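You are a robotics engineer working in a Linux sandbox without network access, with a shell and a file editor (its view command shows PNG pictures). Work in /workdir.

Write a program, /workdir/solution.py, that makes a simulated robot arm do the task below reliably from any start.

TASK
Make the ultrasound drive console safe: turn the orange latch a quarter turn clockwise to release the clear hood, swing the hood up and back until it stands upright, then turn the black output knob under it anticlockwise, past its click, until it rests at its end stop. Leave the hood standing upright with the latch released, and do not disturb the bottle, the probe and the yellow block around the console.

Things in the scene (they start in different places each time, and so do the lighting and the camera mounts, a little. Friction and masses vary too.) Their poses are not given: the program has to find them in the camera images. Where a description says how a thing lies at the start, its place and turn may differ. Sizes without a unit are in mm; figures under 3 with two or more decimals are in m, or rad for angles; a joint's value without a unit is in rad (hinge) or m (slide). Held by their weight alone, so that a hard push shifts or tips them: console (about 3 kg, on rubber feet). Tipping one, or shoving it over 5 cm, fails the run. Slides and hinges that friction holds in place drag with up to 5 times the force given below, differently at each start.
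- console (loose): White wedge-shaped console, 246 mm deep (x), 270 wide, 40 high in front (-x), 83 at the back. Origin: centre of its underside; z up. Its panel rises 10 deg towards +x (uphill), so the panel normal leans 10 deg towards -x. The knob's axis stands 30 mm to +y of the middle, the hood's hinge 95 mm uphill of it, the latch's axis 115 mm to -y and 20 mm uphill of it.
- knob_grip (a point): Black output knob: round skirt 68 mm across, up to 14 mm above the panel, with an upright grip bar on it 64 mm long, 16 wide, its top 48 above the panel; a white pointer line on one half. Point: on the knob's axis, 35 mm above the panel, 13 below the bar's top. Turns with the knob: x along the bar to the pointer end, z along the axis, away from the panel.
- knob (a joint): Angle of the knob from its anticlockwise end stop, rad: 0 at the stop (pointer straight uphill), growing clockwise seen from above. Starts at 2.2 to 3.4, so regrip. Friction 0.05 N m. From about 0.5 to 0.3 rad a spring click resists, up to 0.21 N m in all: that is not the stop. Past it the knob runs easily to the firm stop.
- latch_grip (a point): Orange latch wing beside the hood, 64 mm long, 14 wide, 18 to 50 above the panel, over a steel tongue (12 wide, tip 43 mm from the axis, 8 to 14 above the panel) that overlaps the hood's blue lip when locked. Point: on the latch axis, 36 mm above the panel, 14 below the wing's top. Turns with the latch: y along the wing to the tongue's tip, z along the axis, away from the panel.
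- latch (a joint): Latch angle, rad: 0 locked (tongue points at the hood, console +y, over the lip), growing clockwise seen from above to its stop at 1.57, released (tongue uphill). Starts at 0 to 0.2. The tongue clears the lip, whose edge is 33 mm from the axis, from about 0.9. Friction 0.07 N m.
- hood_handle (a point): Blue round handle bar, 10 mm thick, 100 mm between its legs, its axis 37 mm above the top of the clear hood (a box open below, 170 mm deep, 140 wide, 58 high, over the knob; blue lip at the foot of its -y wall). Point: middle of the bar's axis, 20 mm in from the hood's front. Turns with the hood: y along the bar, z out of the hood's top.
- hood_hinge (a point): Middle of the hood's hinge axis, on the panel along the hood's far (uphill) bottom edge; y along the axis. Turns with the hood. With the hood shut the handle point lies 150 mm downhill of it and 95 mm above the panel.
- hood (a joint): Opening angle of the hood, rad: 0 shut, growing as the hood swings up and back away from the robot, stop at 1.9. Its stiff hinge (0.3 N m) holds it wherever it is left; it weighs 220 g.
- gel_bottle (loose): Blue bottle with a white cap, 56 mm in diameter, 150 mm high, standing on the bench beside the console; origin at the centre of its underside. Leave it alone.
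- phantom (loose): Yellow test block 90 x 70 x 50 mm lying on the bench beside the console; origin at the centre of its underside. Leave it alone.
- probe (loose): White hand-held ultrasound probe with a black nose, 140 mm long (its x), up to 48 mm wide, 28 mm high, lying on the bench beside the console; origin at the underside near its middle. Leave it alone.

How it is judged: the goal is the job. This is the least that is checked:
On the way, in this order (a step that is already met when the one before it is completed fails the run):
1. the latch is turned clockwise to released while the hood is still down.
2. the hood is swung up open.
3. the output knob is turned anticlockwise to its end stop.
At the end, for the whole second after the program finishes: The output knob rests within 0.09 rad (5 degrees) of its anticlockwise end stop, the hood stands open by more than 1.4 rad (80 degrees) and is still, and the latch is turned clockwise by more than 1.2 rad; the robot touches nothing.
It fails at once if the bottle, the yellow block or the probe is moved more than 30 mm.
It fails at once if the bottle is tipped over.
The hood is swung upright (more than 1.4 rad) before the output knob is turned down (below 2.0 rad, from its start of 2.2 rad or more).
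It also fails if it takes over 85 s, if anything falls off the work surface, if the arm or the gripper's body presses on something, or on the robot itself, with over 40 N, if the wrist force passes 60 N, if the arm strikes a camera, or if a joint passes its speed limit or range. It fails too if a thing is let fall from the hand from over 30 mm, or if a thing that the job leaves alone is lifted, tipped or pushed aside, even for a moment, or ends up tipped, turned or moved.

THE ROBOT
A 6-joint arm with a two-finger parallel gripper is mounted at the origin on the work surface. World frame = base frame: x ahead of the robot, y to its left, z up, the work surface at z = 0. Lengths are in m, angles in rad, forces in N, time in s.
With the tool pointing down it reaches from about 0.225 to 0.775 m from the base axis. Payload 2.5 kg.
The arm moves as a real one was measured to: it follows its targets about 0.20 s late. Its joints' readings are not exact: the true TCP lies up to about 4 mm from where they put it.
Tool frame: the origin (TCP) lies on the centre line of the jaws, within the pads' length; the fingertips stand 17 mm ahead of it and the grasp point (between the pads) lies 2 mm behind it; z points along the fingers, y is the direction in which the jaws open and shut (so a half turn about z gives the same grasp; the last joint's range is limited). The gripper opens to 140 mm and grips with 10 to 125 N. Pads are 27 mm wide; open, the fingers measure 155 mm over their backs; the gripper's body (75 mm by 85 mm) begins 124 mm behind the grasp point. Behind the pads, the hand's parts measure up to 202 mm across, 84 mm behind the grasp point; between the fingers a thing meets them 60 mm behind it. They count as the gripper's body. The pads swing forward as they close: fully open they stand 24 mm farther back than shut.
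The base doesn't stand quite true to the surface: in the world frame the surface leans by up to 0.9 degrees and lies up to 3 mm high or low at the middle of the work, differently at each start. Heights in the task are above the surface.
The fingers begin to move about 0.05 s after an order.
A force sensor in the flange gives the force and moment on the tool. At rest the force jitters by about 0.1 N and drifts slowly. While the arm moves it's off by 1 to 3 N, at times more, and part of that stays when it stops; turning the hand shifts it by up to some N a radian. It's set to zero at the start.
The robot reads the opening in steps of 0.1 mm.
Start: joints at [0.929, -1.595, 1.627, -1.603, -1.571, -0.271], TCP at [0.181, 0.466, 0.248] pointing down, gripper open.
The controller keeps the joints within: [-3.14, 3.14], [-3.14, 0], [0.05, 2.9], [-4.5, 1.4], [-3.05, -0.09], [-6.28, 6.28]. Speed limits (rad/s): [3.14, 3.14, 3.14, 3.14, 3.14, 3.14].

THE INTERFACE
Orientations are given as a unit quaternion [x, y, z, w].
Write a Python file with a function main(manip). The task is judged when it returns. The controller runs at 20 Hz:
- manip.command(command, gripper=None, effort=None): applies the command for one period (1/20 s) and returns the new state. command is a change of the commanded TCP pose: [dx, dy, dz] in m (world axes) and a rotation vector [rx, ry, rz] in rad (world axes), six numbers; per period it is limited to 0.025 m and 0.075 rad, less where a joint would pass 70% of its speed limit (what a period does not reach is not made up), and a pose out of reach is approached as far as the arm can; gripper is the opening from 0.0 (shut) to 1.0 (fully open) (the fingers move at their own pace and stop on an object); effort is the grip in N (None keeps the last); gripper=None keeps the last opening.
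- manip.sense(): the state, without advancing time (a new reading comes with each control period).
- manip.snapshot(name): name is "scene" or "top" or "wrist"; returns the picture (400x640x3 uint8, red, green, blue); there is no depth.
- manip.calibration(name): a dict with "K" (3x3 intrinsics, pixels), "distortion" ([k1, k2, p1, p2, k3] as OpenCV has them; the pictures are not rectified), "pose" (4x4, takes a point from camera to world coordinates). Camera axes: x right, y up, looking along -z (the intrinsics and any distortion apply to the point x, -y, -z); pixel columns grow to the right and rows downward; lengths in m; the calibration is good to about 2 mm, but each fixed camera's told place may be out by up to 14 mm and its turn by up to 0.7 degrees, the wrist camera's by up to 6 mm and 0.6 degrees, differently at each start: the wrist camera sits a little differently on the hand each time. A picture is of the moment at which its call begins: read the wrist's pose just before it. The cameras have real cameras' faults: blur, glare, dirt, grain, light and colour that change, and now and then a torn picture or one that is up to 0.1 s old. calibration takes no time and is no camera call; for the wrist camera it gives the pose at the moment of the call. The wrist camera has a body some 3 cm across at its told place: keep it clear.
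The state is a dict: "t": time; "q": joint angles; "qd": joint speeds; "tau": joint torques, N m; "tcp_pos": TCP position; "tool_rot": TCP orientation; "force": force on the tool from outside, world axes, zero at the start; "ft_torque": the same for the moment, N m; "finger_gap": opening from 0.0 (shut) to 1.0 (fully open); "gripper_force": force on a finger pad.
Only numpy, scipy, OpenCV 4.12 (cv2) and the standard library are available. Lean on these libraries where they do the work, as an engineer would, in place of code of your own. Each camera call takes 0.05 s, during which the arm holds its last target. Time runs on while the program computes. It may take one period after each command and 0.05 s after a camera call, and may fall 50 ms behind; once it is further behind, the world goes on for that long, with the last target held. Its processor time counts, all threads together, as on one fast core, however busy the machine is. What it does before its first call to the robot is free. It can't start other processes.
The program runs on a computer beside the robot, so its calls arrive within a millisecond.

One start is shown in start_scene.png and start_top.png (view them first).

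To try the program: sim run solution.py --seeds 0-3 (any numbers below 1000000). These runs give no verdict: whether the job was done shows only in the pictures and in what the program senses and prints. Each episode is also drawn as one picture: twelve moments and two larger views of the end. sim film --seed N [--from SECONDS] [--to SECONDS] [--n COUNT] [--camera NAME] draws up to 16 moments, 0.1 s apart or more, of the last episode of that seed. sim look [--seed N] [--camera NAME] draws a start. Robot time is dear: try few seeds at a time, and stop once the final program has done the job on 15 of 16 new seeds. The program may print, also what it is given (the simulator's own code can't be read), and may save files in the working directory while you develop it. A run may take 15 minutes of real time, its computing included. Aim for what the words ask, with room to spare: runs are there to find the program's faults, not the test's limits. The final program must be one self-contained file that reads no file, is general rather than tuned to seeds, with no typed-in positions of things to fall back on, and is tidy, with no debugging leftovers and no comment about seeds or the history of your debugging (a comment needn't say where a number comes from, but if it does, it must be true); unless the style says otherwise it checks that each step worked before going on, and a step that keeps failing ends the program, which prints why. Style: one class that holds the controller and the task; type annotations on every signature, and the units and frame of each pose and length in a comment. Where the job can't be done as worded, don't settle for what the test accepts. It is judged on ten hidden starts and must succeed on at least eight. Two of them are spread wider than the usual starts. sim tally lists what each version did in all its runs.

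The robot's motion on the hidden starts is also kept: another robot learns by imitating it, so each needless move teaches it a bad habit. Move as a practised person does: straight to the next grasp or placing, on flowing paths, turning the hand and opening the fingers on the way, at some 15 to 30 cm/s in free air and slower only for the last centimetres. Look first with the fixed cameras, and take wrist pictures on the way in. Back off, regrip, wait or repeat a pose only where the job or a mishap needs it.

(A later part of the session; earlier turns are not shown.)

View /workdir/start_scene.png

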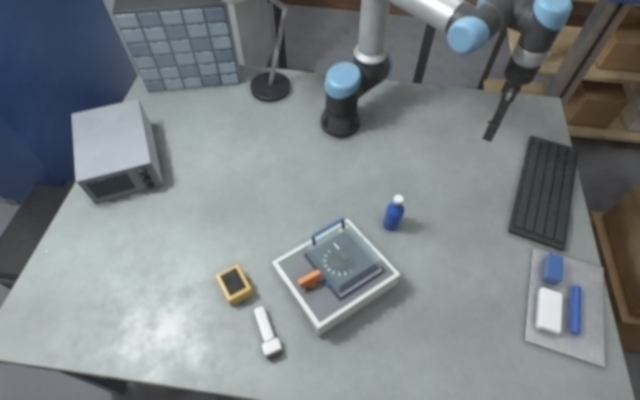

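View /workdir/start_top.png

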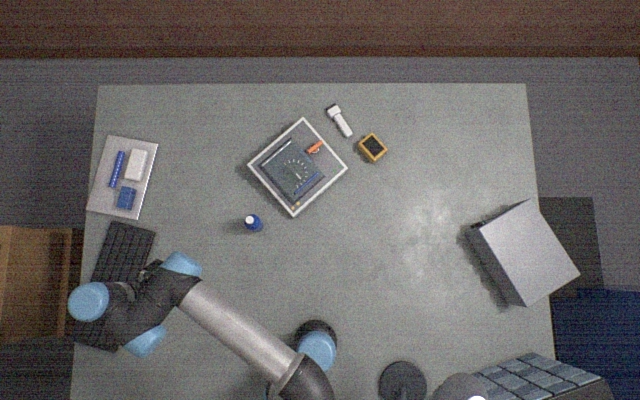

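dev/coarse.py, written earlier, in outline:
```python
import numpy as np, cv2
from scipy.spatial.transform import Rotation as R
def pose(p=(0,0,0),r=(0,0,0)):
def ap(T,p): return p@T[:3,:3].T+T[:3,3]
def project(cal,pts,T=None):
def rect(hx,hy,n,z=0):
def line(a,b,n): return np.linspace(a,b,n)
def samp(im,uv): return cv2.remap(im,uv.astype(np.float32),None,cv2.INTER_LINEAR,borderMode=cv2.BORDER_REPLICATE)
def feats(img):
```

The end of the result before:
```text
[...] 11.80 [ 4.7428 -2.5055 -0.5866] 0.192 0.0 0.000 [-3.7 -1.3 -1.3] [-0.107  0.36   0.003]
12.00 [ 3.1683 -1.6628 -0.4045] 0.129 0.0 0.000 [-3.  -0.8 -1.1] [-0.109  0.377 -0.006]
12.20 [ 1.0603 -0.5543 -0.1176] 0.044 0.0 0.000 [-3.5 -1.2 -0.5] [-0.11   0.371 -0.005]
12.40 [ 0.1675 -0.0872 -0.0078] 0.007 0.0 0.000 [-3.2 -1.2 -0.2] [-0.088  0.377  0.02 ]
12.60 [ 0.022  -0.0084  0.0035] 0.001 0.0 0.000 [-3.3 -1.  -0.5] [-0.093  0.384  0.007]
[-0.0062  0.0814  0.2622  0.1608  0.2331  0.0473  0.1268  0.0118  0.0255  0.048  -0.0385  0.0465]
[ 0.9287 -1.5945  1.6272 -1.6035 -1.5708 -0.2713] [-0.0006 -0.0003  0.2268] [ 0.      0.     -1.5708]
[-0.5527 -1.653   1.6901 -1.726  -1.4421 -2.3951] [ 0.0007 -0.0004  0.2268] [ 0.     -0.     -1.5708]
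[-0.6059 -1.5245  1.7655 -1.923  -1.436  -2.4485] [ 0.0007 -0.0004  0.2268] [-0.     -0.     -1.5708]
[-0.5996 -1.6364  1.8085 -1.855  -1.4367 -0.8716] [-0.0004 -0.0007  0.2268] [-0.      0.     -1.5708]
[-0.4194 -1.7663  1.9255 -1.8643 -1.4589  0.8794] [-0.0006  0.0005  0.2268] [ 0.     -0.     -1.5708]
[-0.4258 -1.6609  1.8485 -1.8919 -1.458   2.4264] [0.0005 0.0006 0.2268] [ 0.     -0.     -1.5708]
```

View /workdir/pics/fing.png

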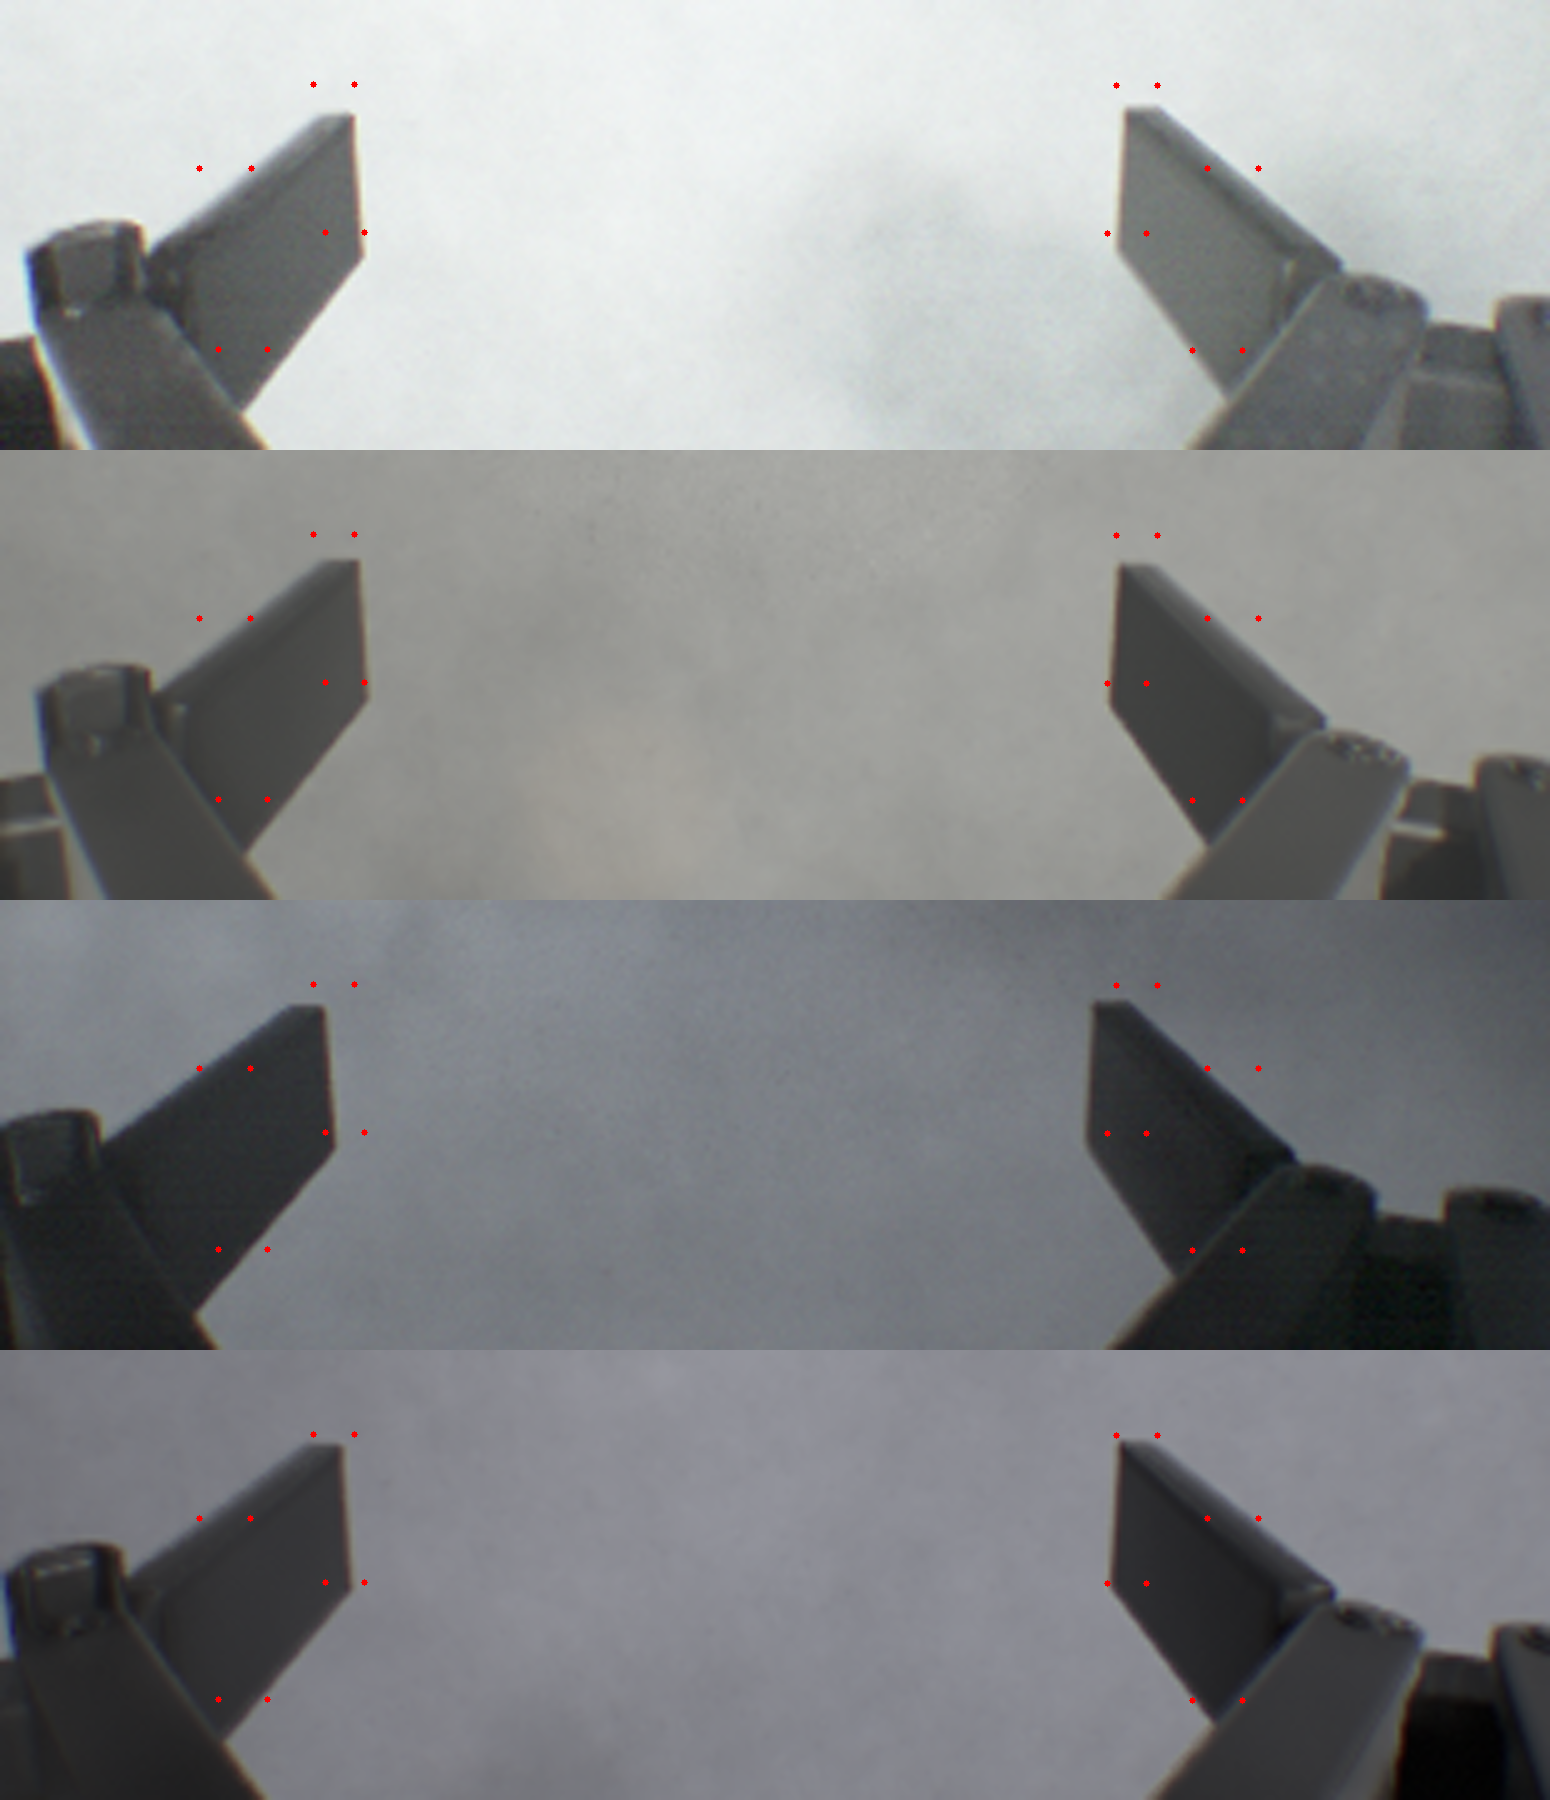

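```bash
cd /workdir; cat > dev/ba.py <<'E'
import numpy as np, pickle, glob, cv2,sys
sys.path.insert(0,'dev');from coarse import *
from scipy.optimize import least_squares
np.set_printoptions(precision=2,suppress=True,linewidth=200)
def seg(a,b,n,out,lo=.08,hi=.92):
    a,b=np.array(a,float),np.array(b,float);t=np.linspace(lo,hi,n)[:,None]
    return np.stack([a+t*(b-a),np.tile((b-a)/np.linalg.norm(b-a),(n,1)),np.tile(np.array(out,float),(n,1))],1)
def rim(hx,hy,s,z=0,n=20):
    return np.vstack([seg((k*hx,-hy,z),(k*hx,hy,z),n,(k*s,0,0)) for k in(-1,1)]+[seg((-hx,k*hy,z),(hx,k*hy,z),n,(0,k*s,0)) for k in(-1,1)])
def fingers(z,g,w):
    return np.vstack([np.vstack([seg((-w,k*g,z),(w,k*g,z),8,(0,-k,0),.15,.85),seg((-w,k*g,z),(-w,k*g,z-.035),10,(-1,0,0)),seg((w,k*g,z),(w,k*(g+.007),z),3,(1,0,0),.3,.7)]) for k in(-1,1)])
def find(im,cal,T,E,rng):
    p=project(cal,E[:,0],T);t=project(cal,E[:,0]+1e-3*E[:,1],T)-p;o=project(cal,E[:,0]+1e-3*E[:,2],T)-p
    t/=np.linalg.norm(t,axis=1)[:,None];n=t[:,::-1]*(1,-1);n*=np.sign((n*o).sum(1))[:,None]
    s=np.arange(-rng-1,rng+1.01,.5)
    pr=sum(samp(im,p[:,None]+s[None,:,None]*n[:,None]+k*t[:,None]) for k in(-1,0,1))/3
    g=pr[:,2:]-pr[:,:-2];s=s[1:-1];j=g[:,1:-1].argmax(1)+1;i=np.arange(len(p))
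    a,b,c=g[i,j-1],g[i,j],g[i,j+1];d=s[j]+.25*(a-c)/np.minimum(a-2*b+c,-1e-6)
    ok=(b>2)&(b>=a)&(b>=c)&(p[:,0]>3)&(p[:,0]<636)&(p[:,1]>3)&(p[:,1]<396)
    return p+d[:,None]*n,n,ok
def tf(T,E): return np.stack([ap(T,E[:,0]),E[:,1]@T[:3,:3].T,E[:,2]@T[:3,:3].T],1)
if __name__=='__main__':
  out=[]
  for fi,f in enumerate(sorted(glob.glob('data/survey_*'))):
    D=pickle.load(open(f,'rb'));x,y,yaw=D['coarse'];V=D['views'][2:]
    for v in V: v['g']=cv2.GaussianBlur(v['img'][...,1].astype(np.float32),(0,0),.7)
    def unpack(p):
        p=p*1e-3
        return pose((x,y,0),(0,0,yaw))@pose(p[:3],p[3:6])@PANEL,pose(p[6:9],p[9:12]),rim(.115+p[12],.125+p[13],1),rim(.125+p[14],.135+p[14],-1),fingers(-.007+p[15],.07+p[16],.0135+p[17])
    def model(p):
        P,M,ri,ro,fg=unpack(p);W=tf(P,np.vstack([ri,ro]))
        return [(v,v['cal']['pose']@M,W if k else tf(v['tool'],fg)) for k,v in enumerate(V)]
    p=np.zeros(18);sig=np.array([30,30,5,15,15,100,6,6,6,10,10,10,10,10,.3,10,.1,.1])
    for rng in (10,6,4,3,2,2):
        obs=[find(v['g'],v['cal'],T,E,rng if k else 9) for k,(v,T,E) in enumerate(model(p))]
        for o in obs[1:]: o[2][:]&=o[0][:,1]<205
        def res(p): return np.concatenate([(((project(v['cal'],E[:,0],T)-q)*n).sum(1))[ok]/.3 for (v,T,E),(q,n,ok) in zip(model(p),obs)]+[p/sig])
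        r=least_squares(res,p,loss='soft_l1');p=r.x
    print(p,np.median(abs(r.fun))*.3)
    P,M=unpack(p)[:2];D['P']=P;D['M']=M;pickle.dump(D,open(f,'wb'))
    row=[]
    for k,z in ((2,0),(4,0),(2,.05),(4,.095)):
        v=V[k];gx,gy=np.meshgrid(np.arange(.14,-.14,-.0005),np.arange(.15,-.15,-.0005),indexing='ij')
        im=samp(v['img'],project(v['cal'],ap(P,np.stack([gx,gy,gx*0+z],-1)),v['cal']['pose']@M))[...,::-1].copy()
        px=lambda a,b:(int(round((.15-b)/.0005)),int(round((.14-a)/.0005)))
        for a,b in((0,.03),(.02,-.085),(-.055,.03),(.095,.03)): cv2.drawMarker(im,px(a,b),(0,0,255),cv2.MARKER_CROSS,14)
        cv2.circle(im,px(0,.03),90,(0,255,0),1)
        row.append(im)
    out.append(np.hstack(row))
  cv2.imwrite('pics/rect.png',np.vstack(out[:3]))
E
python3 dev/ba.py
```

View /workdir/pics/rect.png

```text
[  3.31   4.73   0.03  -0.35  -9.51 -11.46  -0.55  -0.89  -1.24   5.02  -6.37  -3.43  -0.43  -0.33  -0.91  -2.88   0.05  -0.52] 0.10223349975593933
[ 11.9  -10.05  -3.75 -11.59  -0.94  26.51   5.01  -4.09   0.28  -4.36  18.35  19.98   0.94   1.5    0.47 -27.13  -6.36  -0.96] 0.23531689559832342
[ -6.6   -4.62   0.1    6.     6.43 -37.32  -1.95   2.37  -0.31   5.81  -7.15 -10.76  -5.99  -0.72  -0.41  -1.6    0.28  -0.56] 0.2523495214059383
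[  4.2  -15.17  -0.79   6.97   3.83 -23.01   0.34   3.53   1.54   2.22   3.17  -0.03  -0.19  -0.19  -0.51  -0.89   0.04  -0.45] 0.12143444971063977
```

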